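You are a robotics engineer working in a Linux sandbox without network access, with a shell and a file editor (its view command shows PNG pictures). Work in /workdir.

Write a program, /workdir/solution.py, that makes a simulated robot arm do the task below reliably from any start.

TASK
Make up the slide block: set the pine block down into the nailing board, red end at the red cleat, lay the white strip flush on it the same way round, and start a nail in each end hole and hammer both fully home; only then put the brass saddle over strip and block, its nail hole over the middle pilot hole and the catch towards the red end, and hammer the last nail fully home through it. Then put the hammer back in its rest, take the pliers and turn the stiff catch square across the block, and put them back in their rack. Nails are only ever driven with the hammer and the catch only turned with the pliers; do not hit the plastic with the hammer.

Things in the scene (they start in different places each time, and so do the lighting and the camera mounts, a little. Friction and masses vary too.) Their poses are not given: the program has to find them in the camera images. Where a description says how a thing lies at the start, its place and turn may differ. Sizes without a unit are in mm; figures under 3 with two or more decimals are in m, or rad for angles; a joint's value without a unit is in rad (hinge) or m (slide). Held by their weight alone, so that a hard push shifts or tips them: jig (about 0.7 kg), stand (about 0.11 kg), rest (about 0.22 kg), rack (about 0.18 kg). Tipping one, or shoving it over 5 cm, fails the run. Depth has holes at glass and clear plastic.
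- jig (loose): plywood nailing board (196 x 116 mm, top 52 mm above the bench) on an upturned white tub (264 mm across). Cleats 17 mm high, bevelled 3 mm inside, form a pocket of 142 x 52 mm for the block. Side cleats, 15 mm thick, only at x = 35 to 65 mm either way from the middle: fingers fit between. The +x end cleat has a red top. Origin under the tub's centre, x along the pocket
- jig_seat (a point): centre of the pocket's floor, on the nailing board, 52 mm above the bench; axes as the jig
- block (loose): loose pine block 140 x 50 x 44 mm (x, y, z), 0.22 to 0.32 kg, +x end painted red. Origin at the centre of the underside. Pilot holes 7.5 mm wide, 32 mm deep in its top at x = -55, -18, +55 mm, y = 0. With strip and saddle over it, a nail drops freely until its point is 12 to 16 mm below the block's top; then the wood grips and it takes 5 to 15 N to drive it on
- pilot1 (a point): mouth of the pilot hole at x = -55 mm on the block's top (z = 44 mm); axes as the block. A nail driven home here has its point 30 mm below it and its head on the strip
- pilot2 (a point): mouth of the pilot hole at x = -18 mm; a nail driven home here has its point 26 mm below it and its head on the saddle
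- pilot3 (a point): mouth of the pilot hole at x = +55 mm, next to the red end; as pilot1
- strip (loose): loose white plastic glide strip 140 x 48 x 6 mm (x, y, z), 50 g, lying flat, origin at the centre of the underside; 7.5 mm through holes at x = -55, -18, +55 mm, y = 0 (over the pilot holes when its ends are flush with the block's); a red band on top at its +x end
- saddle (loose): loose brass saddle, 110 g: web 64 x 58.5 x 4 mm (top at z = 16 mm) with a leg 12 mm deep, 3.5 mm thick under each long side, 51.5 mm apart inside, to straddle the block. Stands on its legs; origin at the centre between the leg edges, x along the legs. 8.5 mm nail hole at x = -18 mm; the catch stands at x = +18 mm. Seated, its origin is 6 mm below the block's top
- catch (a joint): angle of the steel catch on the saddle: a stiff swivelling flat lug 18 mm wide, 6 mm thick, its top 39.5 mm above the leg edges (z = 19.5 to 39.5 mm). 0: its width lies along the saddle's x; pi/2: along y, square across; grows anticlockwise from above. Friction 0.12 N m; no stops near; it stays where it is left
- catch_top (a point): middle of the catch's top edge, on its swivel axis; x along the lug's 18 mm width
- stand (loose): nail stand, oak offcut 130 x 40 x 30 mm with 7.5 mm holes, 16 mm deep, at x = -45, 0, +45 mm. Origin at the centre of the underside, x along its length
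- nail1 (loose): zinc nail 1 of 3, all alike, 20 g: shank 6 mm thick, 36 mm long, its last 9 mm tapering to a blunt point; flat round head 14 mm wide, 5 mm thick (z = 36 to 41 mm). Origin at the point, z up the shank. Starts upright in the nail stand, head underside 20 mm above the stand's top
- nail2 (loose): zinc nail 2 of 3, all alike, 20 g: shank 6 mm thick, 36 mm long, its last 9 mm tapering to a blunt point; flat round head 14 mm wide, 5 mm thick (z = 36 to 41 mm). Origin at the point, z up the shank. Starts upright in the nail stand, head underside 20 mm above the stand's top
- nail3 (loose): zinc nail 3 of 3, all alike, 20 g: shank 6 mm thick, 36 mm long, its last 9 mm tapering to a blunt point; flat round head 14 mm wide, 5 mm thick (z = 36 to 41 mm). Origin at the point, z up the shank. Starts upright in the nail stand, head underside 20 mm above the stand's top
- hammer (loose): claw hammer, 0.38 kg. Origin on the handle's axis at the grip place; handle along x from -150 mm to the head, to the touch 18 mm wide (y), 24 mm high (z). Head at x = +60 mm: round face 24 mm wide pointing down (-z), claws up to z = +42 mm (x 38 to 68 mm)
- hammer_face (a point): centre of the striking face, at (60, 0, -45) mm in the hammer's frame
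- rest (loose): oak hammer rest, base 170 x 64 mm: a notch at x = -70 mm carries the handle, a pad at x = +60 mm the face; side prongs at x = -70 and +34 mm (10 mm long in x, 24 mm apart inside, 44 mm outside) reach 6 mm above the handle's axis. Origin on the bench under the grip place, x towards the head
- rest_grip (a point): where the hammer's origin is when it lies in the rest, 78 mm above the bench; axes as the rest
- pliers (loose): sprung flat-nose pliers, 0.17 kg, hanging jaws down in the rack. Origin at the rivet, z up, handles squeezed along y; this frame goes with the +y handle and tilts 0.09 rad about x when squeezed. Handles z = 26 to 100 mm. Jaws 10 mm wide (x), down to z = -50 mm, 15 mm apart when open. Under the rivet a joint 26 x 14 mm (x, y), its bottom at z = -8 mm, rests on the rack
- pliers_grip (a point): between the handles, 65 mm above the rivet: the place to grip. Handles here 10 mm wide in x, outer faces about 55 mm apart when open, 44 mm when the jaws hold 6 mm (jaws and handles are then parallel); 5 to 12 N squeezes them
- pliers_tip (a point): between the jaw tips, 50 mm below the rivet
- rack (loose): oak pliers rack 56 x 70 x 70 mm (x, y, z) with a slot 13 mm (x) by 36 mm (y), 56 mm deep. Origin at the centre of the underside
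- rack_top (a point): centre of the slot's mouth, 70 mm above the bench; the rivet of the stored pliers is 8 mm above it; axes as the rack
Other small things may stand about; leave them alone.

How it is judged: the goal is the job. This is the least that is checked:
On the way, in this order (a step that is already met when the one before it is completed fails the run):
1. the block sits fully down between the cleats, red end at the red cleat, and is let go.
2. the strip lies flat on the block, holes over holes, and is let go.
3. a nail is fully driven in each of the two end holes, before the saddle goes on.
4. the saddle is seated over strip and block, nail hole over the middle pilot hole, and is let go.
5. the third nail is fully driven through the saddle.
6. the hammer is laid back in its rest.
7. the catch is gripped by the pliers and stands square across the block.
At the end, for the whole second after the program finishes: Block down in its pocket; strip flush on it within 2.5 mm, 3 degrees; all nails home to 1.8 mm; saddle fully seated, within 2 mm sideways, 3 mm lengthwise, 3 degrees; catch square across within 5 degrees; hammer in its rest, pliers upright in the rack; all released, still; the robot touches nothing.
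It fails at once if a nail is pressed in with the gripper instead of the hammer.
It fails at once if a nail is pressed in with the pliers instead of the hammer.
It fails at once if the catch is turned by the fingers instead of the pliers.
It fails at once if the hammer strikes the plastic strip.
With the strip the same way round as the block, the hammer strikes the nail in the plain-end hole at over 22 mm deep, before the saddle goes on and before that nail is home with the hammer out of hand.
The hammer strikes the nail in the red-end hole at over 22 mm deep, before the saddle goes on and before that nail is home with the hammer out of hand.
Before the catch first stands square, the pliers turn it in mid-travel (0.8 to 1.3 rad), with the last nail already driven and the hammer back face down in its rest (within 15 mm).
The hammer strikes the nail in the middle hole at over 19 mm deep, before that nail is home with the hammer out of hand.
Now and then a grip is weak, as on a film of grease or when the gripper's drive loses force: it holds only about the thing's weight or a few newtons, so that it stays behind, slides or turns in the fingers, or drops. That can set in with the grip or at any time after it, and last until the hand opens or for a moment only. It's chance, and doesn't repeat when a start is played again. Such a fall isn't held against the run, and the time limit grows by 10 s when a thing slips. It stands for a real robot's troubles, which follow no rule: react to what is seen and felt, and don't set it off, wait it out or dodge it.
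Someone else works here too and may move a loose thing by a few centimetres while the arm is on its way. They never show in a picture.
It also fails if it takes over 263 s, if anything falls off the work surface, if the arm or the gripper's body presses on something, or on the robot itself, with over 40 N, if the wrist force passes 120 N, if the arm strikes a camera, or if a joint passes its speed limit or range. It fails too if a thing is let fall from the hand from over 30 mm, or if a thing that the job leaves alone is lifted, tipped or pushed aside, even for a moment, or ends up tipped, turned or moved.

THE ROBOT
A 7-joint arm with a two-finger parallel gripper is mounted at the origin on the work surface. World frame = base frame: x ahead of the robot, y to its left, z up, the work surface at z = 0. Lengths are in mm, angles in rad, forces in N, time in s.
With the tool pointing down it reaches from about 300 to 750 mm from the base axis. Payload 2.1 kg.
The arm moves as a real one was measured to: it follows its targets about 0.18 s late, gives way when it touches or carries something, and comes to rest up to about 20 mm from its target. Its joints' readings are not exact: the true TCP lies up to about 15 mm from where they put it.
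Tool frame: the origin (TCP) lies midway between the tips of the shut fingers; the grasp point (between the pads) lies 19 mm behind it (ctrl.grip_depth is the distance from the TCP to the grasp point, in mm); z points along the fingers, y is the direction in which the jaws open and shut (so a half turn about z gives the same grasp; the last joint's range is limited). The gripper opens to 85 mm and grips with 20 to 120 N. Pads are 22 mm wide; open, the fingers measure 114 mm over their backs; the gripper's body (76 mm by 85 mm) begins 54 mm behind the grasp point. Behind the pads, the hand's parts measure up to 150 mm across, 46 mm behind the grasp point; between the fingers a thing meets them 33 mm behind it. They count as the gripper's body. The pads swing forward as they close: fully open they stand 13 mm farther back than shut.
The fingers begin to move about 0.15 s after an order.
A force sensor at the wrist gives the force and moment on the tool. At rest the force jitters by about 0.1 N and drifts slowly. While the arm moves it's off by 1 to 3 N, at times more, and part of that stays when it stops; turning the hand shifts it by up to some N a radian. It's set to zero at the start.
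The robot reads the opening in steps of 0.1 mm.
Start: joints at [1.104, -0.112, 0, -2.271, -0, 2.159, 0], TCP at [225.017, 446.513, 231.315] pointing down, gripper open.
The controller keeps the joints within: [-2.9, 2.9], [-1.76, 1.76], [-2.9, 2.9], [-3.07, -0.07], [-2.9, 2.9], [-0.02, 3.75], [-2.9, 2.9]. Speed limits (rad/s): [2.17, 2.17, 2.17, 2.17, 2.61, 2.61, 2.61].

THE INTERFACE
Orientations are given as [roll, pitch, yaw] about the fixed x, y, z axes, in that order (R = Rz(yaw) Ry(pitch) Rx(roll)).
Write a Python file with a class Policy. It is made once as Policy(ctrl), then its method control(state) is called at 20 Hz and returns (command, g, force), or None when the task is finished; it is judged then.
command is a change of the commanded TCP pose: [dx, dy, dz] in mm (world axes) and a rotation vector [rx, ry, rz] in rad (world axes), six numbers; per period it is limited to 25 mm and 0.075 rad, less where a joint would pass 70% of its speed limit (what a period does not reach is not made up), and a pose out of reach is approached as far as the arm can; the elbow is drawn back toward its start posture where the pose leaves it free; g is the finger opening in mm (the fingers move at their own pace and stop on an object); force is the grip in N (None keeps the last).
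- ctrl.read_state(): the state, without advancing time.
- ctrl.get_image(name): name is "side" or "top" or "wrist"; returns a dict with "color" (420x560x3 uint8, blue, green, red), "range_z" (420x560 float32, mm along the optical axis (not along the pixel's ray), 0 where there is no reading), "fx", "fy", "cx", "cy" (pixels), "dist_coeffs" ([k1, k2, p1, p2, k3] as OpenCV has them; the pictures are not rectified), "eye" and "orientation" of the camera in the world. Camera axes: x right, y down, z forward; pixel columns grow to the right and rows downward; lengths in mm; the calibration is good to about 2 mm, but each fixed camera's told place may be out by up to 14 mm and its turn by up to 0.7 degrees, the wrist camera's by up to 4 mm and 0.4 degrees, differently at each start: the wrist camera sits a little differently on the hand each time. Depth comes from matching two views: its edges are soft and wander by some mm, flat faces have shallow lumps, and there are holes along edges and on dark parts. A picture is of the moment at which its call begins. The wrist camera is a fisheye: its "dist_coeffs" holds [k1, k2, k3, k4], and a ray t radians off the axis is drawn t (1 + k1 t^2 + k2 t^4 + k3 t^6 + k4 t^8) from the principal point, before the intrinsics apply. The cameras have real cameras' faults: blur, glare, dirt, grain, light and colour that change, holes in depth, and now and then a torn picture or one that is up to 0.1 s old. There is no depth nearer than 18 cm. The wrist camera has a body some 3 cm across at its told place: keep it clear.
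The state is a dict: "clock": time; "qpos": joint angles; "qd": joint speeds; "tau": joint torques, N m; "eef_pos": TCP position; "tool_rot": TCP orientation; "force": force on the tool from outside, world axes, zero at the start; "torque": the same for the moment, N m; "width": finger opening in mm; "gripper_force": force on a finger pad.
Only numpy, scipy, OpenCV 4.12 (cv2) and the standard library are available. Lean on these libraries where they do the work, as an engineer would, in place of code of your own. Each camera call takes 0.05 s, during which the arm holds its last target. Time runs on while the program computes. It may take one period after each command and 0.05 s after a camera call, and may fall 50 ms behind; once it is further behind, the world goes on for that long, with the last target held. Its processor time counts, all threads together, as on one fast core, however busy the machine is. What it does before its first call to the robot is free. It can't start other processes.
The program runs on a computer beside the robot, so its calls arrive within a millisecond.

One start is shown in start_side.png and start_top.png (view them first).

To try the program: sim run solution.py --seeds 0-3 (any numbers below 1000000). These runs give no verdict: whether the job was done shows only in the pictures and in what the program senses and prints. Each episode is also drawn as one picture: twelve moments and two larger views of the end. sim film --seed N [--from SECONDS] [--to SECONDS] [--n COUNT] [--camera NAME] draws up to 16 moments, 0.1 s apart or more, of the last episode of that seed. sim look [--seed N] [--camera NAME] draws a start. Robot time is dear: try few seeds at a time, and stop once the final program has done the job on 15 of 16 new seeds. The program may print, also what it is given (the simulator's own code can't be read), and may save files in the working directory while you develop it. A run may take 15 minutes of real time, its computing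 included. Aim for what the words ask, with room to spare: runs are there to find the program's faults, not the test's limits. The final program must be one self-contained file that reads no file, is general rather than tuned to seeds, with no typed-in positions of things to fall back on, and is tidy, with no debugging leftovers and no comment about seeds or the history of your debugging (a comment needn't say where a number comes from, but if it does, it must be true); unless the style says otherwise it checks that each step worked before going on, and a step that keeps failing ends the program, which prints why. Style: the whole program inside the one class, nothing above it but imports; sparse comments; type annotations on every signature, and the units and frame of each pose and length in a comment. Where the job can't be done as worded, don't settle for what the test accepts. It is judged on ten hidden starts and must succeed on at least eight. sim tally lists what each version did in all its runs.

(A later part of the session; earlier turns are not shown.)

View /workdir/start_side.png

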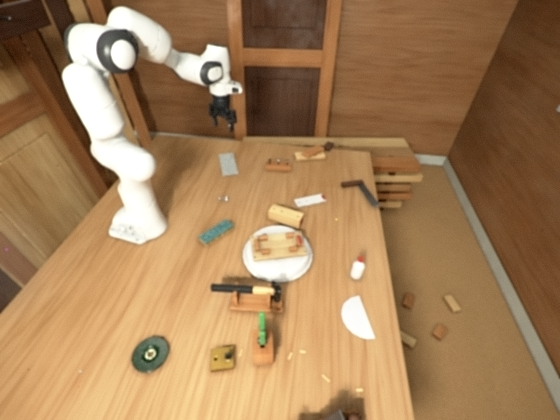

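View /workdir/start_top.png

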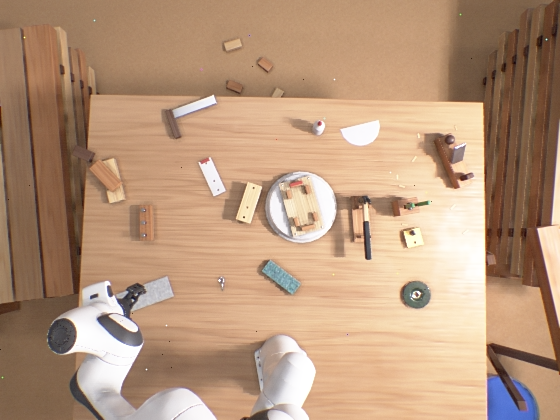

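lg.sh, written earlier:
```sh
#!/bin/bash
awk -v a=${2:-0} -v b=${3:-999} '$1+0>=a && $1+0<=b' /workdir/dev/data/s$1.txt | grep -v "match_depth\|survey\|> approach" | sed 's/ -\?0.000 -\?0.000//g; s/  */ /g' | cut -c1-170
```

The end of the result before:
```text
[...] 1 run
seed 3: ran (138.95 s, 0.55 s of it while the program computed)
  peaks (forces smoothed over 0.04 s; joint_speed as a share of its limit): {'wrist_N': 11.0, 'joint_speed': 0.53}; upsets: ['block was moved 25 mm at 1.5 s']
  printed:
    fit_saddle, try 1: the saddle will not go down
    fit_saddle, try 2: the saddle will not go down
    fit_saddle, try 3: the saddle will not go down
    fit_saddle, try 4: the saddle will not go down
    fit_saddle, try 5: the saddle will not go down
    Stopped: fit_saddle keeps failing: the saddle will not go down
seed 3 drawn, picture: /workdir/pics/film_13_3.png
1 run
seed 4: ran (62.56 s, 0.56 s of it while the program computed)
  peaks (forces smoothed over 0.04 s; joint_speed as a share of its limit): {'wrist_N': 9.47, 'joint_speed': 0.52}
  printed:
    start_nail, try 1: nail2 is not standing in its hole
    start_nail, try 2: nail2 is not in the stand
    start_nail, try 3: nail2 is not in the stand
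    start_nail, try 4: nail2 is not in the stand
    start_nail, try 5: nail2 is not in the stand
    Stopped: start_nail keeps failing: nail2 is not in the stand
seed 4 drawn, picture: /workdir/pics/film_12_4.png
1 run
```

```bash
cd /workdir && echo S1; bash dev/lg.sh 1 0 31 | tail -52; echo S2; bash dev/lg.sh 2 0 40 | tail -75
```

```bash
cd /workdir && echo S3; bash dev/lg.sh 3 15 105 | grep -v "height_at\|match_edges (jig\|match_edges (stand\|match_edges (rest\|settle ()" ; echo S4; bash dev/lg.sh 4 28 59 | grep -v "height_at\|match_edges (jig\|match_edges (stand\|settle ()"
```

```text
S1
 26.18 match_edges (jig [645.21 23.06 -0.00 | 0.267]) -> ([646.00 22.82 -0.00 | 0.268] 0.839)
 26.18 find (jig) -> ([646.00 22.82 -0.00 | 0.268] 0.976)
 26.18 match_edges (strip [708.62 41.32 121.57 | 0.001 0.000 0.269]) -> ([708.33 41.55 121.95 | 0.001 0.004 0.268] 0.944)
 26.18 grip strip [-0.16 -0.02 1.93 | -0.000 0.009 -0.001] 0.72
 26.18 match_edges (block [636.42 21.14 52.00 | 0.289]) -> ([637.62 20.77 52.00 | 0.287] 0.469)
 26.18 #14 look lay_strip/refine
 26.18 match_edges (block [636.42 21.14 52.00 | 0.289]) -> ([637.62 20.76 52.00 | 0.287] 0.469)
 26.18 #15 look lay_strip/refine
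 26.18 match_edges (block [636.42 21.14 52.00 | 0.289]) -> ([637.69 20.84 52.00 | 0.289] 0.469)
 26.18 #16 look lay_strip/refine
 26.18 match_edges (block [636.42 21.14 52.00 | 0.289]) -> ([637.62 20.81 52.00 | 0.288] 0.469)
 26.18 !! lay_strip the block is not where it was put
 26.18 > recover ()
 26.98 > lay_strip ()
 26.98 > carry (strip [65.00 0.00 122.00 | 0.000])
 26.98 > fetch (strip)
 27.83 settle () -> None z 120.72 err [0.1 0.01 0.65] [ 1.08 -0.6 -1. ] F [-0.38 0. -0.15] w 46.4 43.0
 27.83 #17 look lay_strip/carry/approach
 27.83 match_edges (jig [645.22 22.82 -0.00 | 0.263]) -> ([646.05 22.85 0.00 | 0.268] 0.893)
 27.83 find (jig) -> ([646.05 22.85 0.00 | 0.268] 0.966)
 27.83 match_edges (strip [708.78 40.03 122.65 | 0.001 -0.001 0.267]) -> ([708.66 40.05 123.03 | 0.001 0.003 0.266] 0.917)
 27.83 grip strip [-0.27 0.03 2.31 | -0.000 0.013 -0.002] 0.594
 27.83 match_edges (block [637.14 21.14 52.00 | 0.271]) -> ([637.57 20.71 52.00 | 0.283] 0.469)
 27.83 #18 look lay_strip/refine
 27.83 match_edges (block [637.14 21.14 52.00 | 0.271]) -> ([637.54 20.63 52.00 | 0.283] 0.5)
 27.83 #19 look lay_strip/refine
 27.83 match_edges (block [637.14 21.14 52.00 | 0.271]) -> ([637.54 20.74 52.00 | 0.286] 0.469)
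 27.83 #20 look lay_strip/refine
 27.83 match_edges (block [637.14 21.14 52.00 | 0.271]) -> ([637.76 20.73 52.00 | 0.285] 0.438)
 27.83 !! lay_strip the block is not where it was put
 27.83 > recover ()
 28.63 > lay_strip ()
 28.63 > carry (strip [65.00 0.00 122.00 | 0.000])
 28.63 > fetch (strip)
 29.48 settle () -> None z 120.61 err [0.26 0.3 0.91] [ 1.24 -1.29 -0.1 ] F [-0.68 0.09 -0.34] w 46.4 43.0
 29.48 #21 look lay_strip/carry/approach
 29.48 match_edges (jig [645.41 22.85 0.00 | 0.265]) -> ([646.24 22.84 0.00 | 0.268] 0.893)
 29.48 find (jig) -> ([646.24 22.84 0.00 | 0.268] 0.971)
 29.48 match_edges (strip [708.99 40.36 122.91 | 0.001 -0.002 0.268]) -> ([708.93 40.36 123.18 | 0.001 0.001 0.268] 0.917)
 29.48 grip strip [-0.32 0.06 2.57 | -0.000 0.015 -0.002] 0.4
 29.48 match_edges (block [637.20 21.14 52.00 | 0.269]) -> ([637.55 20.65 52.00 | 0.282] 0.438)
 29.48 #22 look lay_strip/refine
 29.48 match_edges (block [637.20 21.14 52.00 | 0.269]) -> ([637.46 20.67 52.00 | 0.283] 0.469)
 29.48 #23 look lay_strip/refine
 29.48 match_edges (block [637.20 21.14 52.00 | 0.269]) -> ([637.45 20.60 52.00 | 0.283] 0.469)
 29.48 #24 look lay_strip/refine
 29.48 match_edges (block [637.20 21.14 52.00 | 0.269]) -> ([637.80 20.80 52.00 | 0.285] 0.344)
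 29.48 !! lay_strip the block is not where it was put
 29.48 > recover ()
 30.28 > lay_strip ()
 30.28 > carry (strip [65.00 0.00 122.00 | 0.000])
 30.28 > fetch (strip)
S2
 30.25 settle (1) -> None z 89.13 err [ 0.18 -0.07 0.93] [-0.34 -1.01 0.43] F [-0.21 -0.05 -2.57] w 48.2 82.9
 30.85 lower ([485.02 -21.88 63.20 | 0.000 0.002 -0.235] 35 6) -> True z 75.69 err [-0.52 -0.06 0. ] [-0.29 1.44 0.41] F [-2.56 1.66 4.86] w 48.2 84.0
 31.05 feel_in ([481.71 -22.33 52.00 | -0.236] 35 6 3) -> None z 67.61 err [-1.61 -0.53 -0.04] [-0.07 4.72 -7.79] F [ 0.72 -0.42 -3.18] w 48.2 83.0
 31.35 release () -> None z 67.47 err [ 1.17 -0.14 -0.18] [-0.52 -3.4 0.02] F [-0.36 -0.75 0.27] w 68.4 0.0
 31.35 > inspect (block)
 32.60 settle () -> None z 156.90 err [ 0.15 1.15 -1.1 ] [0.14 1.66 1.76] F [-0.54 -0.45 0.31] w 70.0 0.0
 32.60 #16 look seat_block/inspect
 32.60 match_edges (block [484.61 -20.91 52.00 | -0.236]) -> ([485.09 -21.44 52.00 | -0.225] 0.714)
 32.60 find (block) -> ([485.09 -21.44 52.00 | -0.225] 0.876)
 32.60 height_at ([456.39 -30.26 96.00 | -0.225]) -> 94.17
 32.60 height_at ([463.09 -1.02 96.00 | -0.225]) -> 94.02
 32.60 height_at ([481.74 -36.07 96.00 | -0.225]) -> 94.00
 32.60 height_at ([488.44 -6.82 96.00 | -0.225]) -> 94.07
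 32.60 #17 look seat_block/inspect
 32.60 match_edges (block [486.59 -21.90 52.00 | -0.229]) -> ([485.53 -21.54 52.00 | -0.225] 0.768)
 32.60 find (block) -> ([485.53 -21.54 52.00 | -0.225] 0.889)
 32.60 height_at ([456.84 -30.37 96.00 | -0.225]) -> 94.24
 32.60 height_at ([463.52 -1.12 96.00 | -0.225]) -> 94.29
 32.60 height_at ([482.19 -36.16 96.00 | -0.225]) -> 94.07
 32.60 height_at ([488.87 -6.92 96.00 | -0.225]) -> 94.32
 32.60 !! inspect the block does not sit fully down
 32.60 !! seat_block the block does not sit fully down
 32.60 > recover ()
 33.10 fingers (85) -> None z 157.89 err [ 0.03 0.79 -0.11] [ 0.05 -0.03 1.04] F [-0.8 -0.21 0.17] w 85.0 0.0
 33.70 > seat_block ()
 33.70 > carry (block [0.00 0.00 102.00 | 0.000])
 33.70 > fetch (block)
 33.70 > find_fallen (block)
 33.70 > overlook ([480.59 -21.90 52.00 | -0.235])
 34.95 settle () -> None z 238.91 err [-0.97 0.73 0.11] [0.13 0.86 0.99] F [-0.46 -0.32 -0.03] w 74.0 0.0
 34.95 #18 look seat_block/carry/fetch/find_fallen/overlook
 34.95 match_edges (block [0.00 0.00 -44.00 | -0.226]) -> ([1.13 -0.17 -44.00 | -0.224] 0.786)
 34.95 find (block) -> ([1.13 -0.17 -44.00 | -0.224] 0.98)
 34.95 find (block) -> ([0.00 0.00 -44.00 | 0.000] 0)
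 34.95 match_edges (block [-10.00 -2.00 -44.00 | -0.220]) -> ([-9.27 -1.92 -44.00 | -0.227] 0.929)
 34.95 find (block) -> ([-9.27 -1.92 -44.00 | -0.227] 0.99)
 34.95 find (block) -> ([0.00 0.00 -44.00 | 0.000] 0)
 36.40 settle () -> None z 141.24 err [-0.17 -0.99 0.1 ] [ 0.01 0.91 -0.44] F [-0.62 -0.15 0.11] w 74.0 0.0
 36.40 #19 look seat_block/carry/fetch
 36.40 match_edges (block [493.71 -24.23 42.44 | -0.047 -0.109 -0.225]) -> ([488.29 -22.98 41.83 | -0.049 -0.108 -0.211] 0.673)
 36.40 > pick (block)
 37.85 lower ([487.06 -22.06 54.73 | -0.049 -0.108 -0.211] 110 8) -> False z 55.11 err [0.09 0.11 0.38] [ 0.57 -1.01 0.27] F [ 0.14 -0.22 0.67] w 74.0 0.0
 38.05 settle (1) -> None z 54.39 err [-0.21 0.09 -0.33] [ 0.59 0.33 -0.42] F [-0.06 -0.39 0.01] w 68.2 0.0
 38.65 fingers (0) -> None z 55.64 err [0.66 1.21 0.91] [ 0.18 -1.94 1.88] F [-2.12 1.26 2.97] w 48.9 82.1
 39.25 #20 look seat_block/carry/fetch/pick
 39.25 match_edges (block [488.89 -23.04 63.84 | -0.051 -0.110 -0.212]) -> ([485.80 -22.51 63.67 | -0.050 -0.112 -0.220] 0.5)
 39.25 match_edges (block [497.81 -24.87 66.56 | -0.058 -0.509 -0.189]) -> ([495.68 -23.87 70.27 | -0.052 -0.489 -0.201] 0.265)
 39.25 match_edges (block [495.68 -24.45 65.54 | -0.055 -0.409 -0.196]) -> ([493.28 -23.77 70.85 | -0.050 -0.354 -0.210] 0.353)
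 39.25 match_edges (block [493.47 -24.01 64.74 | -0.053 -0.310 -0.201]) -> ([491.83 -23.52 65.96 | -0.050 -0.286 -0.213] 0.353)
 39.25 match_edges (block [491.20 -23.53 64.18 | -0.052 -0.210 -0.207]) -> ([487.55 -22.52 67.41 | -0.050 -0.170 -0.214] 0.5)
 39.25 match_edges (block [488.89 -23.04 63.84 | -0.051 -0.110 -0.212]) -> ([485.19 -23.18 70.61 | -0.050 -0.107 -0.219] 0.719)
 39.25 match_edges (block [486.55 -22.53 63.75 | -0.051 -0.010 -0.217]) -> ([482.89 -22.19 68.24 | -0.050 -0.053 -0.220] 0.562)
 39.25 match_edges (block [484.22 -22.00 63.89 | -0.051 0.090 -0.222]) -> ([481.41 -22.33 65.54 | -0.051 0.015 -0.226] 0.5)
 39.25 match_edges (block [481.92 -21.48 64.27 | -0.051 0.190 -0.227]) -> ([483.27 -22.40 64.57 | -0.051 0.146 -0.228] 0.312)
 39.25 match_edges (block [479.67 -20.95 64.88 | -0.053 0.290 -0.233]) -> ([478.75 -21.66 64.26 | -0.051 0.222 -0.227] 0.312)
 39.25 match_edges (block [498.49 -25.38 59.61 | -0.058 -0.509 -0.189]) -> ([496.72 -23.83 59.38 | -0.052 -0.482 -0.201] 0.353)
 39.25 match_edges (block [496.37 -24.97 58.59 | -0.055 -0.409 -0.196]) -> ([495.87 -23.73 56.44 | -0.050 -0.416 -0.207] 0.412)
 39.25 match_edges (block [494.16 -24.52 57.80 | -0.053 -0.310 -0.201]) -> ([492.80 -23.25 56.97 | -0.049 -0.298 -0.214] 0.353)
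 39.25 match_edges (block [491.89 -24.04 57.23 | -0.052 -0.210 -0.207]) -> ([489.37 -23.21 58.37 | -0.049 -0.193 -0.219] 0.324)
 39.25 match_edges (block [489.57 -23.55 56.90 | -0.051 -0.110 -0.212]) -> ([485.06 -22.29 62.80 | -0.050 -0.095 -0.219] 0.471)
 39.25 match_edges (block [487.24 -23.04 56.80 | -0.051 -0.010 -0.217]) -> ([483.30 -21.95 61.11 | -0.051 -0.050 -0.220] 0.5)
 39.25 match_edges (block [484.91 -22.52 56.94 | -0.051 0.090 -0.222]) -> ([479.31 -21.22 59.57 | -0.051 0.082 -0.223] 0.412)
 39.25 match_edges (block [482.61 -21.99 57.32 | -0.051 0.190 -0.227]) -> ([479.37 -21.61 58.54 | -0.052 0.131 -0.229] 0.353)
 39.25 match_edges (block [480.36 -21.46 57.94 | -0.053 0.290 -0.233]) -> ([482.04 -22.18 54.76 | -0.051 0.300 -0.228] 0.294)
 39.25 match_edges (block [499.18 -25.89 52.66 | -0.058 -0.509 -0.189]) -> ([497.05 -24.03 56.04 | -0.052 -0.476 -0.201] 0.361)
 39.25 match_edges (block [497.06 -25.48 51.65 | -0.055 -0.409 -0.196]) -> ([495.56 -23.86 53.75 | -0.050 -0.390 -0.209] 0.382)
 39.25 match_edges (block [494.85 -25.03 50.85 | -0.053 -0.310 -0.201]) -> ([494.39 -23.76 50.49 | -0.049 -0.323 -0.215] 0.412)
 39.25 match_edges (block [492.58 -24.56 50.28 | -0.052 -0.210 -0.207]) -> ([490.26 -23.09 49.86 | -0.049 -0.197 -0.221] 0.382)
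 39.25 match_edges (block [490.26 -24.06 49.95 | -0.051 -0.110 -0.212]) -> ([485.76 -22.58 52.12 | -0.050 -0.088 -0.223] 0.324)
 39.25 match_edges (block [487.93 -23.55 49.85 | -0.051 -0.010 -0.217]) -> ([482.66 -21.96 52.27 | -0.050 -0.017 -0.224] 0.324)
 39.25 match_edges (block [485.60 -23.03 50.00 | -0.051 0.090 -0.222]) -> ([488.13 -23.38 49.77 | -0.051 0.113 -0.228] 0.294)
 39.25 match_edges (block [483.30 -22.50 50.38 | -0.051 0.190 -0.227]) -> ([486.07 -23.07 48.69 | -0.052 0.182 -0.230] 0.324)
 39.25 match_edges (block [481.05 -21.97 50.99 | -0.053 0.290 -0.233]) -> ([480.46 -21.96 53.08 | -0.052 0.228 -0.231] 0.353)
 39.25 grip block [-3.33 -1.27 -6.84 | -0.000 0.005 -0.007] 8.09
 39.80 lower ([487.06 -22.06 54.73 | -0.049 -0.108 -0.211] 60 6) -> True z 68.91 err [-0.62 -0.35 0. ] [ 0.21 2.39 -1.3 ] F [-3.61 2.23 5.51] w 48.9 83.2
```

```text
S3
 16.41 #7 look seat_block/carry/approach
 16.41 find (jig) -> ([572.80 -87.52 -0.00 | 0.051] 0.962)
 16.41 match_edges (block [572.49 -84.28 102.77 | 0.002 -0.001 0.051]) -> ([572.23 -84.16 102.82 | 0.002 0.003 0.046] 0.912)
 16.41 grip block [-0.57 -0.38 -12.91 | -0.000 0.008 -0.005] 0.624
 17.46 settle (1) -> None z 86.82 err [-0.36 -0.28 -0.1 ] [ 0.11 1.06 -0.54] F [ 0.02 -0.13 -2.82] w 48.8 82.8
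 18.36 lower ([573.24 -87.11 61.91 | -0.000 -0.008 0.056] 35 6) -> True z 65.57 err [ 0.16 -0.2 0. ] [ 1.02 -0.97 -0.33] F [-1.46 0.96 7.39] w 48.8 84.2
 18.36 feel_in ([572.80 -87.52 52.00 | 0.051] 35 6 3) -> None z 65.57 err [ 0.16 -0.2 0. ] [ 1.02 -0.97 -0.33] F [-1.46 0.96 7.39] w 48.8 84.2
 18.66 release () -> None z 65.71 err [-0.02 -0.27 0.15] [-0.19 -0.19 0.74] F [ 0.12 -0.37 -0.12] w 68.8 0.0
 18.66 > inspect (block)
 19.96 #8 look seat_block/inspect
 19.96 match_edges (block [572.97 -87.70 52.00 | 0.055]) -> ([573.50 -87.63 52.00 | 0.056] 1)
 19.96 find (block) -> ([573.50 -87.63 52.00 | 0.056] 1)
 19.96 match_edges (block [573.50 -87.63 52.00 | 0.056]) -> ([573.50 -87.63 52.00 | 0.056] 1)
 19.96 #9 look seat_block/inspect/refine
 19.96 match_edges (block [573.50 -87.63 52.00 | 0.056]) -> ([573.49 -87.65 52.00 | 0.055] 1)
 19.96 #10 look seat_block
 19.96 > lay_strip ()
 19.96 > carry (strip [65.00 0.00 122.00 | 0.000])
 19.96 > fetch (strip)
 22.31 #11 look lay_strip/carry/fetch/approach
 22.31 match_edges (strip [522.18 236.44 0.00 | -0.017]) -> ([521.98 236.32 -0.00 | -0.007] 1)
 22.31 find (strip) -> ([521.98 236.32 -0.00 | -0.007] 1)
 22.31 > pick (strip)
 23.56 lower ([521.98 236.32 -1.47 | -0.007] 110 8) -> False z -0.28 err [ 0.34 -0.39 1.19] [-0.59 -1.62 1.49] F [ 0.14 0.07 -0.15] w 66.0 0.0
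 23.61 settle (1) -> None z -0.44 err [ 0.26 -0.41 1.02] [-0.67 -1.38 1.51] F [ 0.28 -0.5 -0.33] w 66.0 0.0
 24.21 fingers (0) -> None z -1.12 err [ 0.35 -0.2 0.35] [-1.01 -1.13 -2.19] F [ 0.15 -0.3 1.99] w 46.3 41.1
 24.71 #12 look lay_strip/carry/fetch/pick
 24.71 match_edges (strip [522.99 236.50 14.24 | -0.001 -0.001 -0.009]) -> ([523.20 236.08 14.29 | -0.001 -0.001 -0.005] 0.806)
 24.71 grip strip [-0.13 -0.41 1.17 | 0.000 0.001 0.005] 0.697
 27.46 #13 look lay_strip/carry/approach
 27.46 find (jig) -> ([572.21 -87.72 -0.00 | 0.054] 0.982)
 27.46 match_edges (strip [637.60 -83.46 122.07 | 0.001 -0.000 0.050]) -> ([637.53 -83.11 122.39 | 0.001 0.004 0.047] 0.889)
 27.46 grip strip [-0.18 -0.06 1.50 | -0.000 0.005 0.002] 0.724
 27.46 match_edges (block [563.50 -87.64 52.00 | 0.078]) -> ([567.20 -88.10 52.00 | 0.053] 0.562)
 27.46 #14 look lay_strip/refine
 27.46 match_edges (block [563.50 -87.64 52.00 | 0.078]) -> ([567.17 -88.12 52.00 | 0.053] 0.562)
 30.06 settle (0.4) -> None z 98.89 err [-0.49 0.03 -0.62] [ 0.16 1.59 -0.05] F [ 0.19 0.01 -0.53] w 46.3 41.0
 30.71 lower ([567.37 -88.04 91.50 | 0.000 -0.005 0.051] 15 1.5) -> True z 94.87 err [-0.04 -0.18 0. ] [-0.28 -0.82 -0.06] F [-0.57 -0.29 1.17] w 46.3 41.2
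 30.96 release () -> None z 94.85 err [ 0.04 0.05 -0.02] [ 0.25 -0.94 0.29] F [-0.09 -0.08 -0.06] w 59.5 0.0
 30.96 > inspect (strip)
 32.11 #15 look lay_strip/inspect
 32.11 match_edges (strip [567.80 -88.29 96.00 | 0.061]) -> ([567.37 -88.34 96.00 | 0.053] 0.929)
 32.11 find (strip) -> ([567.37 -88.34 96.00 | 0.053] 1)
 32.11 match_edges (strip [567.37 -88.34 96.00 | 0.053]) -> ([567.36 -88.34 96.00 | 0.053] 0.929)
 32.11 #16 look lay_strip/inspect/refine
 32.11 match_edges (strip [567.37 -88.34 96.00 | 0.053]) -> ([567.35 -88.35 96.00 | 0.052] 0.929)
 32.11 > start_nail (0)
 32.11 > take_nail (nail1 -45)
 34.56 #17 look start_nail/take_nail/approach
 34.56 find (stand) -> ([451.30 407.01 0.00 | 0.340] 1)
 34.56 nail_at ([408.88 392.00 30.00 | 0.340]) -> [-0.3 -0.88 24.79]
 34.56 match_edges (nail [408.89 391.06 14.00 | 0.340]) -> ([409.13 390.73 14.00 | 0.340] 1)
 34.56 > pick (nail1)
 35.81 lower ([409.13 390.73 44.29 | 0.340] 110 8) -> False z 45.05 err [ 0.82 -0.23 0.77] [ 1.02 -0.67 -1.27] F [ 0.71 -0.29 -0.05] w 32.0 0.0
 35.96 settle (1) -> None z 44.68 err [ 0.7 -0.5 0.39] [-1.24 -1.86 -0.48] F [ 0.14 -0.18 -0.1 ] w 32.0 0.0
 36.56 fingers (0) -> None z 44.13 err [ 0.78 -0.61 -0.15] [-2.52 -2.78 -4.58] F [ 0.22 -0.17 0.68] w 11.6 24.3
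 37.21 #18 look start_nail/take_nail/pick
 37.21 grip nail1 [-0.59 0.00 -30.13 | 0.000 0.002 0.000] 0
 40.21 #19 look start_nail/approach
 40.21 find (jig) -> ([571.15 -87.98 -0.00 | 0.042] 0.988)
 40.21 match_edges (strip [567.35 -88.35 96.00 | 0.052]) -> ([566.97 -88.36 96.00 | 0.055] 1)
 40.21 #20 look start_nail/refine
 40.21 match_edges (strip [567.35 -88.35 96.00 | 0.052]) -> ([566.99 -88.35 96.00 | 0.056] 1)
 41.01 settle (0.5) -> None z 136.00 err [-0.02 0.2 -0.13] [0.77 0.8 2.1 ] F [-0.03 0.02 -0.41] w 11.6 24.3
 41.66 lower ([512.60 -91.37 120.13 | 0.000 -0.002 0.055] 25 2.5) -> True z 125.21 err [-0.05 -0.41 0. ] [-1.71 0.33 0.9 ] F [-0.29 -0.07 2.37] w 11.6 24.5
 41.91 release () -> None z 125.33 err [ 0.32 -0.26 0.12] [-0.61 -1.1 0.7 ] F [-0.16 -0.43 -0.08] w 25.0 0.0
 43.01 #21 look start_nail
 43.01 nail_at ([512.06 -91.40 102.00 | 0.055]) -> [ 5.31 -5.1 5.59]
 43.01 > start_nail (1)
 43.01 > take_nail (nail2 0)
 45.76 #22 look start_nail/take_nail/approach
 45.76 find (stand) -> ([449.68 406.48 -0.00 | 0.333] 1)
 45.76 nail_at ([449.68 406.48 30.00 | 0.333]) -> [ 1.76 -1.17 24.68]
 45.76 match_edges (nail [451.72 405.94 14.00 | 0.333]) -> ([451.76 405.55 14.00 | 0.333] 1)
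 45.76 > pick (nail2)
 47.01 lower ([451.76 405.55 44.29 | 0.333] 110 8) -> False z 44.82 err [ 0.5 -0.23 0.54] [ 0.18 -0.84 -1.18] F [ 0.17 -0.1 -0.08] w 32.0 0.0
 47.06 settle (1) -> None z 44.76 err [ 0.42 -0.18 0.48] [ 0.04 -0.8 -1.85] F [ 0.16 -0.25 0.09] w 32.0 0.0
 47.66 fingers (0) -> None z 44.30 err [ 0.26 -0.14 0.01] [-0.92 -1.05 -5.02] F [ 0.15 -0.26 0.62] w 11.6 24.3
 48.26 #23 look start_nail/take_nail/pick
 48.26 grip nail2 [-0.22 0.00 -30.30 | 0.000 0.001 0.000] 0
 51.46 #24 look start_nail/approach
 51.46 find (jig) -> ([572.58 -87.54 -0.00 | 0.051] 0.995)
 51.46 match_edges (strip [566.98 -88.35 96.00 | 0.055]) -> ([567.35 -88.43 96.00 | 0.051] 0.904)
 51.46 #25 look start_nail/refine
 51.46 match_edges (strip [566.98 -88.35 96.00 | 0.055]) -> ([567.34 -88.44 96.00 | 0.051] 0.923)
 52.51 settle (0.5) -> None z 135.67 err [-0.08 0.16 -0.62] [0.59 1.06 1.09] F [ 0.19 -0.14 -0.19] w 11.6 24.3
 53.16 lower ([624.14 -85.53 120.30 | 0.000 -0.001 0.051] 25 2.5) -> True z 125.81 err [-0.34 0.26 0. ] [-0.38 -0.48 0.24] F [ 0.43 -0.25 2.53] w 11.6 24.5
 53.41 release () -> None z 125.99 err [0.24 0.47 0.18] [ 0.49 -1.65 1.06] F [ 0.08 -0.32 -0.14] w 25.0 0.0
 54.51 #26 look start_nail
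 54.51 nail_at ([622.27 -85.62 102.00 | 0.051]) -> [-7.01 -3.45 5.4 ]
 54.51 > hammer_home ((0 1))
 54.51 > take_tool (hammer)
 54.51 > in_holder (hammer)
 56.41 #27 look hammer_home/take_tool/in_holder/approach
 56.41 find (rest) -> ([376.81 -246.57 -0.00 | 0.058] 0.994)
 56.41 match_edges (hammer [376.81 -246.57 78.00 | 0.058]) -> ([378.03 -245.63 78.00 | 0.058] 0.923)
 56.41 > pick (hammer)
 57.91 lower ([392.01 -244.82 61.21 | 0.058] 110 8) -> False z 62.17 err [-0.27 -0.6 0.96] [-1.06 -0.82 -0.78] F [ 0.35 -0.23 0.06] w 44.0 0.0
 57.96 settle (1) -> None z 61.93 err [-0.4 -0.54 0.72] [-0.84 -0.37 -0.76] F [ 0.18 -0.33 -0.02] w 44.0 0.0
 58.56 fingers (0) -> None z 61.32 err [-0.48 -0.42 0.11] [ 0.87 -0.36 -1.32] F [-0.21 -0.34 0.94] w 16.1 117.7
 59.21 #28 look hammer_home/take_tool/pick
 59.21 match_edges (hammer [378.66 -245.68 104.37 | 0.002 0.000 0.059]) -> ([377.71 -245.26 104.60 | 0.002 0.005 0.057] 0.96)
 59.21 match_edges (hammer [377.71 -245.26 104.60 | 0.002 0.005 0.057]) -> ([378.02 -245.25 104.16 | 0.002 -0.009 0.060] 1)
 59.21 grip hammer [-14.11 0.47 16.47 | -0.000 -0.009 0.001] 1.28
 62.41 #29 look hammer_home/approach
 62.41 find (jig) -> ([573.78 -87.07 0.00 | 0.050] 0.993)
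 62.41 match_edges (hammer [610.28 -125.31 192.53 | -0.002 -0.008 0.050]) -> ([609.63 -125.47 192.96 | -0.001 0.001 0.047] 0.962)
 62.41 match_edges (hammer [609.63 -125.47 192.96 | -0.001 0.001 0.047]) -> ([609.84 -125.41 192.94 | -0.002 -0.019 0.050] 1)
 62.41 grip hammer [-14.55 0.39 16.89 | -0.000 -0.019 0.001] 1.13
 62.41 nail_at ([512.42 -91.25 102.00 | 0.051]) -> [ 6.58 -3.69 5.08]
 62.41 nail_at ([622.27 -85.62 102.00 | 0.051]) -> [-7.28 -3.52 5.49]
 62.41 > stow (hammer)
 62.41 > take_tool (hammer)
 65.16 #30 look stow/approach
 65.16 find (rest) -> ([377.13 -247.15 -0.00 | 0.057] 0.992)
 65.16 match_edges (hammer [413.80 -284.54 130.67 | -0.001 -0.001 0.059]) -> ([413.96 -284.36 130.88 | -0.001 0.004 0.060] 0.923)
 65.16 match_edges (hammer [413.96 -284.36 130.88 | -0.001 0.004 0.060]) -> ([413.72 -284.27 131.86 | -0.001 0.014 0.058] 0.962)
 65.16 grip hammer [-14.64 0.67 18.08 | -0.000 -0.004 -0.001] 1.98
 66.66 settle (0.7) -> None z 83.60 err [ 0.01 -0.03 -0.26] [ 0.12 -0.43 0.26] F [ 0.01 -0.06 -3.48] w 16.1 117.4
 67.41 lower ([391.70 -246.98 56.86 | 0.000 0.004 0.058] 45 4) -> True z 61.39 err [-0.7 -0.04 0. ] [ 0.53 1.42 -1.8 ] F [-2.6 2.63 3.61] w 16.1 118.6
 67.41 feel_in ([377.13 -247.15 78.00 | 0.057] 45 4 3) -> None z 61.39 err [-0.7 -0.04 0. ] [ 0.53 1.42 -1.8 ] F [-2.6 2.63 3.61] w 16.1 118.6
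 67.76 release () -> None z 61.69 err [ 0. -0.47 0.31] [-0.26 -0.7 -1.6 ] F [ 0.09 -0.45 -0.02] w 39.9 0.0
 68.46 > in_holder (hammer)
 69.31 #31 look stow/in_holder/approach
 69.31 find (rest) -> ([376.68 -246.58 -0.00 | 0.059] 0.982)
 69.31 match_edges (hammer [376.68 -246.58 78.00 | 0.059]) -> ([376.96 -247.76 78.00 | 0.054] 1)
 69.31 > fit_saddle ()
 69.31 > carry (saddle [35.00 0.00 125.00 | 0.000])
 69.31 > fetch (saddle)
 71.26 #32 look fit_saddle/carry/fetch/approach
 71.26 match_edges (saddle [470.96 -398.02 0.00 | 0.243]) -> ([470.62 -398.21 -0.00 | 0.230] 0.923)
 71.26 find (saddle) -> ([470.62 -398.21 -0.00 | 0.230] 1)
 71.26 > pick (saddle)
 72.61 lower ([470.62 -398.21 -2.72 | 0.230] 110 8) -> False z -1.54 err [ 0.33 -0.08 1.18] [-0.8 -1.3 0.14] F [-0.14 0.24 0.22] w 74.0 0.0
 72.86 settle (1) -> None z -3.05 err [-0.2 0.34 -0.33] [0.64 0.5 0.12] F [ 0.1 -0.23 0.52] w 65.5 0.0
 73.46 fingers (0) -> None z -2.66 err [0.1 0.12 0.06] [ 0.13 -0.13 0.15] F [-0.58 0.02 2.27] w 57.0 64.4
 74.06 #33 look fit_saddle/carry/fetch/pick
 74.06 match_edges (saddle [472.07 -398.79 19.68 | -0.000 -0.002 0.230]) -> ([472.14 -398.85 19.44 | -0.000 -0.002 0.233] 0.857)
 74.06 grip saddle [-0.07 -0.08 2.41 | 0.003] 0.425
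 77.46 #34 look fit_saddle/carry/approach
 77.46 find (jig) -> ([573.04 -87.50 0.00 | 0.046] 0.994)
 77.46 match_edges (saddle [610.00 -85.70 126.84 | -0.001 -0.003 0.049]) -> ([609.37 -85.88 127.15 | -0.001 -0.001 0.048] 0.857)
 77.46 grip saddle [-0.71 -0.23 2.73 | -0.000 0.002 0.002] 0.809
 77.46 match_edges (strip [567.35 -88.43 96.00 | 0.051]) -> ([567.39 -88.16 96.00 | 0.055] 0.824)
 77.46 #35 look fit_saddle/refine
 77.46 match_edges (strip [567.35 -88.43 96.00 | 0.051]) -> ([567.38 -88.17 96.00 | 0.054] 0.824)
 78.86 settle (0.4) -> None z 103.23 err [ 0.1 -0.23 -0.05] [-0.52 -0.73 -0.02] F [-0.31 -0.34 -1.43] w 58.0 19.4
 79.41 lower ([568.08 -87.90 84.27 | 0.000 -0.002 0.052] 18 3) -> True z 100.17 err [ 0.09 -0.5 0. ] [-0.62 -1.17 -0.64] F [-0.31 -0.1 2.06] w 58.0 19.4
 82.66 release () -> None z 96.46 err [-0. -0.49 0.23] [-0.32 -0.33 1.09] F [ 0.18 -0.49 0.21] w 69.3 0.0
 82.66 !! feel_in the saddle will not go down
 82.66 !! fit_saddle the saddle will not go down
 82.66 > recover ()
 83.06 fingers (85) -> None z 96.39 err [ 0.03 -0.08 0.16] [-0.48 -0.19 1.4 ] F [-0.17 0. 0.06] w 85.0 0.0
 83.66 > fit_saddle ()
 83.66 > carry (saddle [35.00 0.00 125.00 | 0.000])
 83.66 > fetch (saddle)
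 83.66 > find_fallen (saddle)
 83.66 > overlook ([569.52 -88.82 98.96 | 0.066])
 85.41 #36 look fit_saddle/carry/fetch/find_fallen/overlook
 85.41 match_edges (saddle [4.00 2.92 -16.00 | -0.000]) -> ([3.04 3.34 -16.00 | 0.037] 1)
 85.41 find (saddle) -> ([3.04 3.34 -16.00 | 0.037] 1)
 85.41 find (saddle) -> ([0.00 0.00 -16.00 | 0.000] 0)
 85.41 find (saddle) -> ([0.00 0.00 -16.00 | 0.000] 0)
 85.41 find (saddle) -> ([0.00 0.00 -16.00 | 0.000] 0)
 87.11 #37 look fit_saddle/carry/fetch
 87.11 match_edges (saddle [568.08 -82.42 97.31 | -0.418 -0.018 0.040]) -> ([567.08 -81.44 96.84 | -0.418 -0.009 0.061] 1)
 87.11 > pick (saddle)
 88.46 lower ([567.17 -82.55 94.36 | -0.418 -0.009 0.061] 110 8) -> False z 95.48 err [-0.16 0.1 1.12] [ 0.69 -0.22 0.35] F [ 0.14 -0.11 0.04] w 74.0 0.0
 88.51 settle (1) -> None z 95.31 err [-0.15 0.09 0.96] [ 0.73 -0.18 0.41] F [0.07 0.23 0.08] w 74.0 0.0
 89.11 fingers (0) -> None z 94.64 err [0.04 0.32 0.28] [-1.1 -0.24 0.97] F [-0.3 0.18 1.3 ] w 57.0 63.9
 89.71 #38 look fit_saddle/carry/fetch/pick
 89.71 match_edges (saddle [567.86 -81.52 115.82 | -0.419 -0.011 0.060]) -> ([567.80 -81.35 115.85 | -0.419 -0.013 0.055] 0.905)
 89.71 grip saddle [-0.11 0.15 2.44 | -0.000 0.002 -0.005] 0.44
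 91.46 #39 look fit_saddle/carry/approach
 91.46 find (jig) -> ([573.90 -87.49 -0.00 | 0.044] 0.995)
 91.46 match_edges (saddle [608.31 -85.86 125.21 | -0.000 -0.001 0.048]) -> ([608.34 -86.10 125.21 | -0.000 -0.001 0.046] 0.857)
 91.46 grip saddle [-0.08 -0.10 2.44 | -0.000 0.001 -0.007] 0.339
 91.46 match_edges (strip [567.39 -88.16 96.00 | 0.054]) -> ([567.46 -88.34 96.00 | 0.052] 0.794)
 91.46 #40 look fit_saddle/refine
 91.46 match_edges (strip [567.39 -88.16 96.00 | 0.054]) -> ([567.47 -88.32 96.00 | 0.052] 0.794)
 93.91 settle (0.4) -> None z 103.37 err [-0.17 0.54 -0.19] [0.49 0.69 1.04] F [ 0.01 0. -1.32] w 57.0 63.9
 94.31 lower ([567.55 -88.23 84.56 | -0.000 -0.001 0.058] 18 3) -> True z 101.57 err [0.51 0.01 0. ] [-0.14 -2.79 0.34] F [-1.26 -0.63 2.27] w 57.0 64.3
 97.56 release () -> None z 101.44 err [ 0.08 -0.1 0.27] [-0.17 -0.44 -2.27] F [ 0.28 -0.13 -0.04] w 69.3 0.0
 97.56 !! feel_in the saddle will not go down
 97.56 !! fit_saddle the saddle will not go down
 97.56 > recover ()
 97.96 fingers (85) -> None z 101.45 err [ 0.09 -0.09 0.28] [-0.19 -0.47 -1. ] F [-0.07 0.16 0.17] w 85.0 0.0
 98.56 > fit_saddle ()
 98.56 > carry (saddle [35.00 0.00 125.00 | 0.000])
 98.56 > fetch (saddle)
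 98.56 > find_fallen (saddle)
 98.56 > overlook ([568.72 -88.65 103.61 | 0.060])
100.26 #41 look fit_saddle/carry/fetch/find_fallen/overlook
100.26 match_edges (saddle [1.63 0.00 -16.00 | 0.124]) -> ([1.59 -0.68 -16.00 | 0.116] 0.964)
100.26 find (saddle) -> ([1.59 -0.68 -16.00 | 0.116] 0.954)
100.26 find (saddle) -> ([0.00 0.00 -16.00 | 0.000] 0)
100.26 match_edges (saddle [24.00 11.18 -16.00 | 0.039]) -> ([24.03 8.66 -16.00 | 0.070] 0.75)
100.26 find (saddle) -> ([24.03 8.66 -16.00 | 0.070] 0.761)
100.26 find (saddle) -> ([0.00 0.00 -16.00 | 0.000] 0)
101.81 #42 look fit_saddle/carry/fetch
101.81 match_edges (saddle [572.59 -88.05 100.43 | 0.107 -0.255 0.102]) -> ([571.64 -88.24 100.17 | 0.109 -0.254 0.094] 0.962)
101.81 > pick (saddle)
103.16 lower ([572.28 -87.88 97.55 | 0.109 -0.254 0.094] 110 8) -> False z 98.82 err [ 0.09 -0.4 1.27] [-0.9 -1.09 -1.09] F [ 0.48 -0.07 0.29] w 74.0 0.0
103.21 settle (1) -> None z 98.62 err [ 0.01 -0.39 1.06] [-0.83 -0.75 -1.08] F [0.26 0.19 0.07] w 74.0 0.0
103.81 fingers (0) -> None z 97.87 err [ 0.12 -0.3 0.31] [-0.36 -0.58 0.07] F [-0.99 0.29 3.04] w 57.0 63.9
104.41 #43 look fit_saddle/carry/fetch/pick
104.41 match_edges (saddle [571.91 -88.29 118.81 | 0.110 -0.256 0.096]) -> ([572.04 -88.15 118.71 | 0.110 -0.256 0.096] 0.81)
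104.41 grip saddle [-0.05 0.12 2.27 | -0.001] 0.253
S4
 28.91 settle (0.4) -> None z 101.55 err [ 0.29 -0.02 0.11] [ 0.21 -0.95 0.51] F [ 0.39 0.7 -0.36] w 46.4 41.0
 29.56 lower ([571.47 100.80 93.44 | 0.000 -0.008 -0.252] 15 1.5) -> True z 96.81 err [-0.48 0.47 0. ] [0.2 0.34 0.01] F [-0.75 0.77 1.63] w 46.4 41.2
 29.81 release () -> None z 96.79 err [-0.43 0.39 -0.03] [-0.41 0.2 0.84] F [-0.18 0.71 -0.22] w 59.6 0.0
 29.81 > inspect (strip)
 31.01 #17 look lay_strip/inspect
 31.01 match_edges (strip [569.69 101.26 96.00 | -0.252]) -> ([569.49 101.20 96.00 | -0.251] 0.929)
 31.01 find (strip) -> ([569.49 101.20 96.00 | -0.251] 1)
 31.01 match_edges (strip [569.49 101.20 96.00 | -0.251]) -> ([569.49 101.20 96.00 | -0.251] 0.929)
 31.01 #18 look lay_strip/inspect/refine
 31.01 match_edges (strip [569.49 101.20 96.00 | -0.251]) -> ([569.50 101.20 96.00 | -0.250] 0.929)
 31.01 > start_nail (0)
 31.01 > take_nail (nail1 -45)
 33.26 #19 look start_nail/take_nail/approach
 33.26 find (stand) -> ([507.87 444.63 -0.00 | 0.156] 0.986)
 33.26 nail_at ([463.42 437.62 30.00 | 0.156]) -> [-0.83 1.27 25.05]
 33.26 match_edges (nail [462.40 438.74 14.00 | 0.156]) -> ([462.98 438.08 14.00 | 0.156] 1)
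 33.26 > pick (nail1)
 34.51 lower ([462.98 438.08 44.29 | 0.156] 110 8) -> False z 44.76 err [0.57 0.14 0.47] [ 0.2 -1.13 -2.54] F [ 0.05 0.42 -0.06] w 32.0 0.0
 34.56 settle (1) -> None z 44.64 err [0.48 0.07 0.35] [-0.17 -1.11 -2.92] F [-0.06 0.41 0.07] w 32.0 0.0
 35.16 fingers (0) -> None z 44.12 err [ 0.42 -0.33 -0.16] [-1.21 -0.93 -2.99] F [0.12 0.57 0.44] w 11.7 24.3
 35.76 #20 look start_nail/take_nail/pick
 35.76 grip nail1 [-0.38 0.00 -30.12 | 0.000 0.001 0.000] 0
 38.36 #21 look start_nail/approach
 38.36 find (jig) -> ([575.94 98.61 0.00 | -0.255] 0.972)
 38.36 match_edges (strip [569.49 101.20 96.00 | -0.250]) -> ([569.61 101.19 96.00 | -0.249] 1)
 38.36 #22 look start_nail/refine
 38.36 match_edges (strip [569.49 101.20 96.00 | -0.250]) -> ([569.61 101.21 96.00 | -0.248] 1)
 39.31 settle (0.5) -> None z 136.32 err [0.17 0.15 0.2 ] [ 0.61 -0.44 1.07] F [ 0.33 0.85 -0.06] w 11.7 24.3
 39.96 lower ([516.65 114.64 120.12 | 0.000 -0.001 -0.248] 25 2.5) -> True z 125.24 err [0.09 0.02 0. ] [-0.55 0.04 0.04] F [-0.22 0.32 2.56] w 11.7 24.5
 40.21 release () -> None z 125.43 err [0.41 0.11 0.19] [ 0.25 -1.16 -0.12] F [ 0.07 0.77 -0.19] w 25.0 0.0
 41.36 #23 look start_nail
 41.36 nail_at ([516.30 114.73 102.00 | -0.248]) -> [ 5.4 -4.2 5.41]
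 41.36 > start_nail (1)
 41.36 > take_nail (nail2 0)
 43.56 #24 look start_nail/take_nail/approach
 43.56 find (stand) -> ([508.35 444.54 -0.00 | 0.146] 1)
 43.56 nail_at ([508.35 444.54 30.00 | 0.146]) -> [-0.92 0.75 24.81]
 43.56 match_edges (nail [507.32 445.15 14.00 | 0.146]) -> ([507.31 444.60 14.00 | 0.146] 1)
 43.56 > pick (nail2)
 44.81 lower ([507.31 444.60 44.29 | 0.146] 110 8) -> False z 44.96 err [0.37 0.1 0.68] [ 0.6 -0.78 -1.88] F [0.44 0.77 0.1 ] w 32.0 0.0
 44.86 settle (1) -> None z 44.89 err [0.39 0.02 0.61] [ 0.34 -0.84 -2.28] F [0.12 0.44 0.17] w 32.0 0.0
 45.46 fingers (0) -> None z 44.62 err [ 0.25 -0.06 0.33] [-0.26 -0.52 -3.81] F [-0.2 0.64 0.76] w 11.7 24.3
 46.06 #25 look start_nail/take_nail/pick
 46.06 grip nail2 [-0.26 0.00 -30.62 | 0.000] 0
 48.81 #26 look start_nail/approach
 48.81 find (jig) -> ([574.24 99.34 0.00 | -0.256] 0.996)
 48.81 match_edges (strip [569.61 101.20 96.00 | -0.248]) -> ([569.50 101.57 96.00 | -0.251] 0.885)
 48.81 #27 look start_nail/refine
 48.81 match_edges (strip [569.61 101.20 96.00 | -0.248]) -> ([569.51 101.52 96.00 | -0.251] 0.904)
 49.86 settle (0.5) -> None z 135.78 err [-0.22 0.29 -0.84] [0.27 1.5 1.73] F [ 0.47 0.71 -0.23] w 11.7 24.3
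 50.66 lower ([622.03 88.07 120.62 | -0.251] 25 2.5) -> True z 126.13 err [ 0.35 -0.04 0. ] [ 0.17 -3.06 0.43] F [0.26 0.35 2.49] w 11.7 24.5
 50.91 release () -> None z 126.37 err [0.35 0.36 0.24] [ 1. -2.24 1.24] F [ 0.46 0.57 -0.58] w 25.0 0.0
 52.21 #28 look start_nail
 52.21 nail_at ([622.78 87.88 102.00 | -0.251]) -> None
 52.21 #29 look start_nail
 52.21 nail_at ([622.78 87.88 102.00 | -0.251]) -> None
 52.21 !! start_nail nail2 is not standing in its hole
 52.21 > recover ()
 52.71 fingers (43.99) -> None z 179.71 err [-0.24 0.44 -0.29] [ 0.34 0.25 -0.09] F [0.59 0.59 0.07] w 44.0 0.0
 53.31 > start_nail (1)
 53.31 > take_nail (nail2 0)
 55.91 #30 look start_nail/take_nail/approach
 55.91 find (stand) -> ([507.96 444.51 -0.00 | 0.142] 1)
 55.91 nail_at ([507.96 444.51 30.00 | 0.142]) -> None
 55.91 !! take_nail nail2 is not in the stand
 55.91 !! start_nail nail2 is not in the stand
 55.91 > recover ()
 56.36 fingers (47.99) -> None z 107.77 err [ 0.45 -0.55 -0.23] [-1.94 -1.16 -2.66] F [0.48 0.7 0.04] w 48.0 0.0
 56.96 > start_nail (1)
 56.96 > take_nail (nail2 0)
 57.76 #31 look start_nail/take_nail/approach
 57.76 find (stand) -> ([507.91 444.56 -0.00 | 0.144] 0.989)
 57.76 nail_at ([507.91 444.56 30.00 | 0.144]) -> None
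 57.76 !! take_nail nail2 is not in the stand
 57.76 !! start_nail nail2 is not in the stand
 57.76 > recover ()
 58.21 fingers (47.99) -> None z 108.26 err [ 0.39 -0.35 0.26] [-0.27 -0.51 -1.44] F [0.27 0.49 0.25] w 48.0 0.0
 58.81 > start_nail (1)
 58.81 > take_nail (nail2 0)
```

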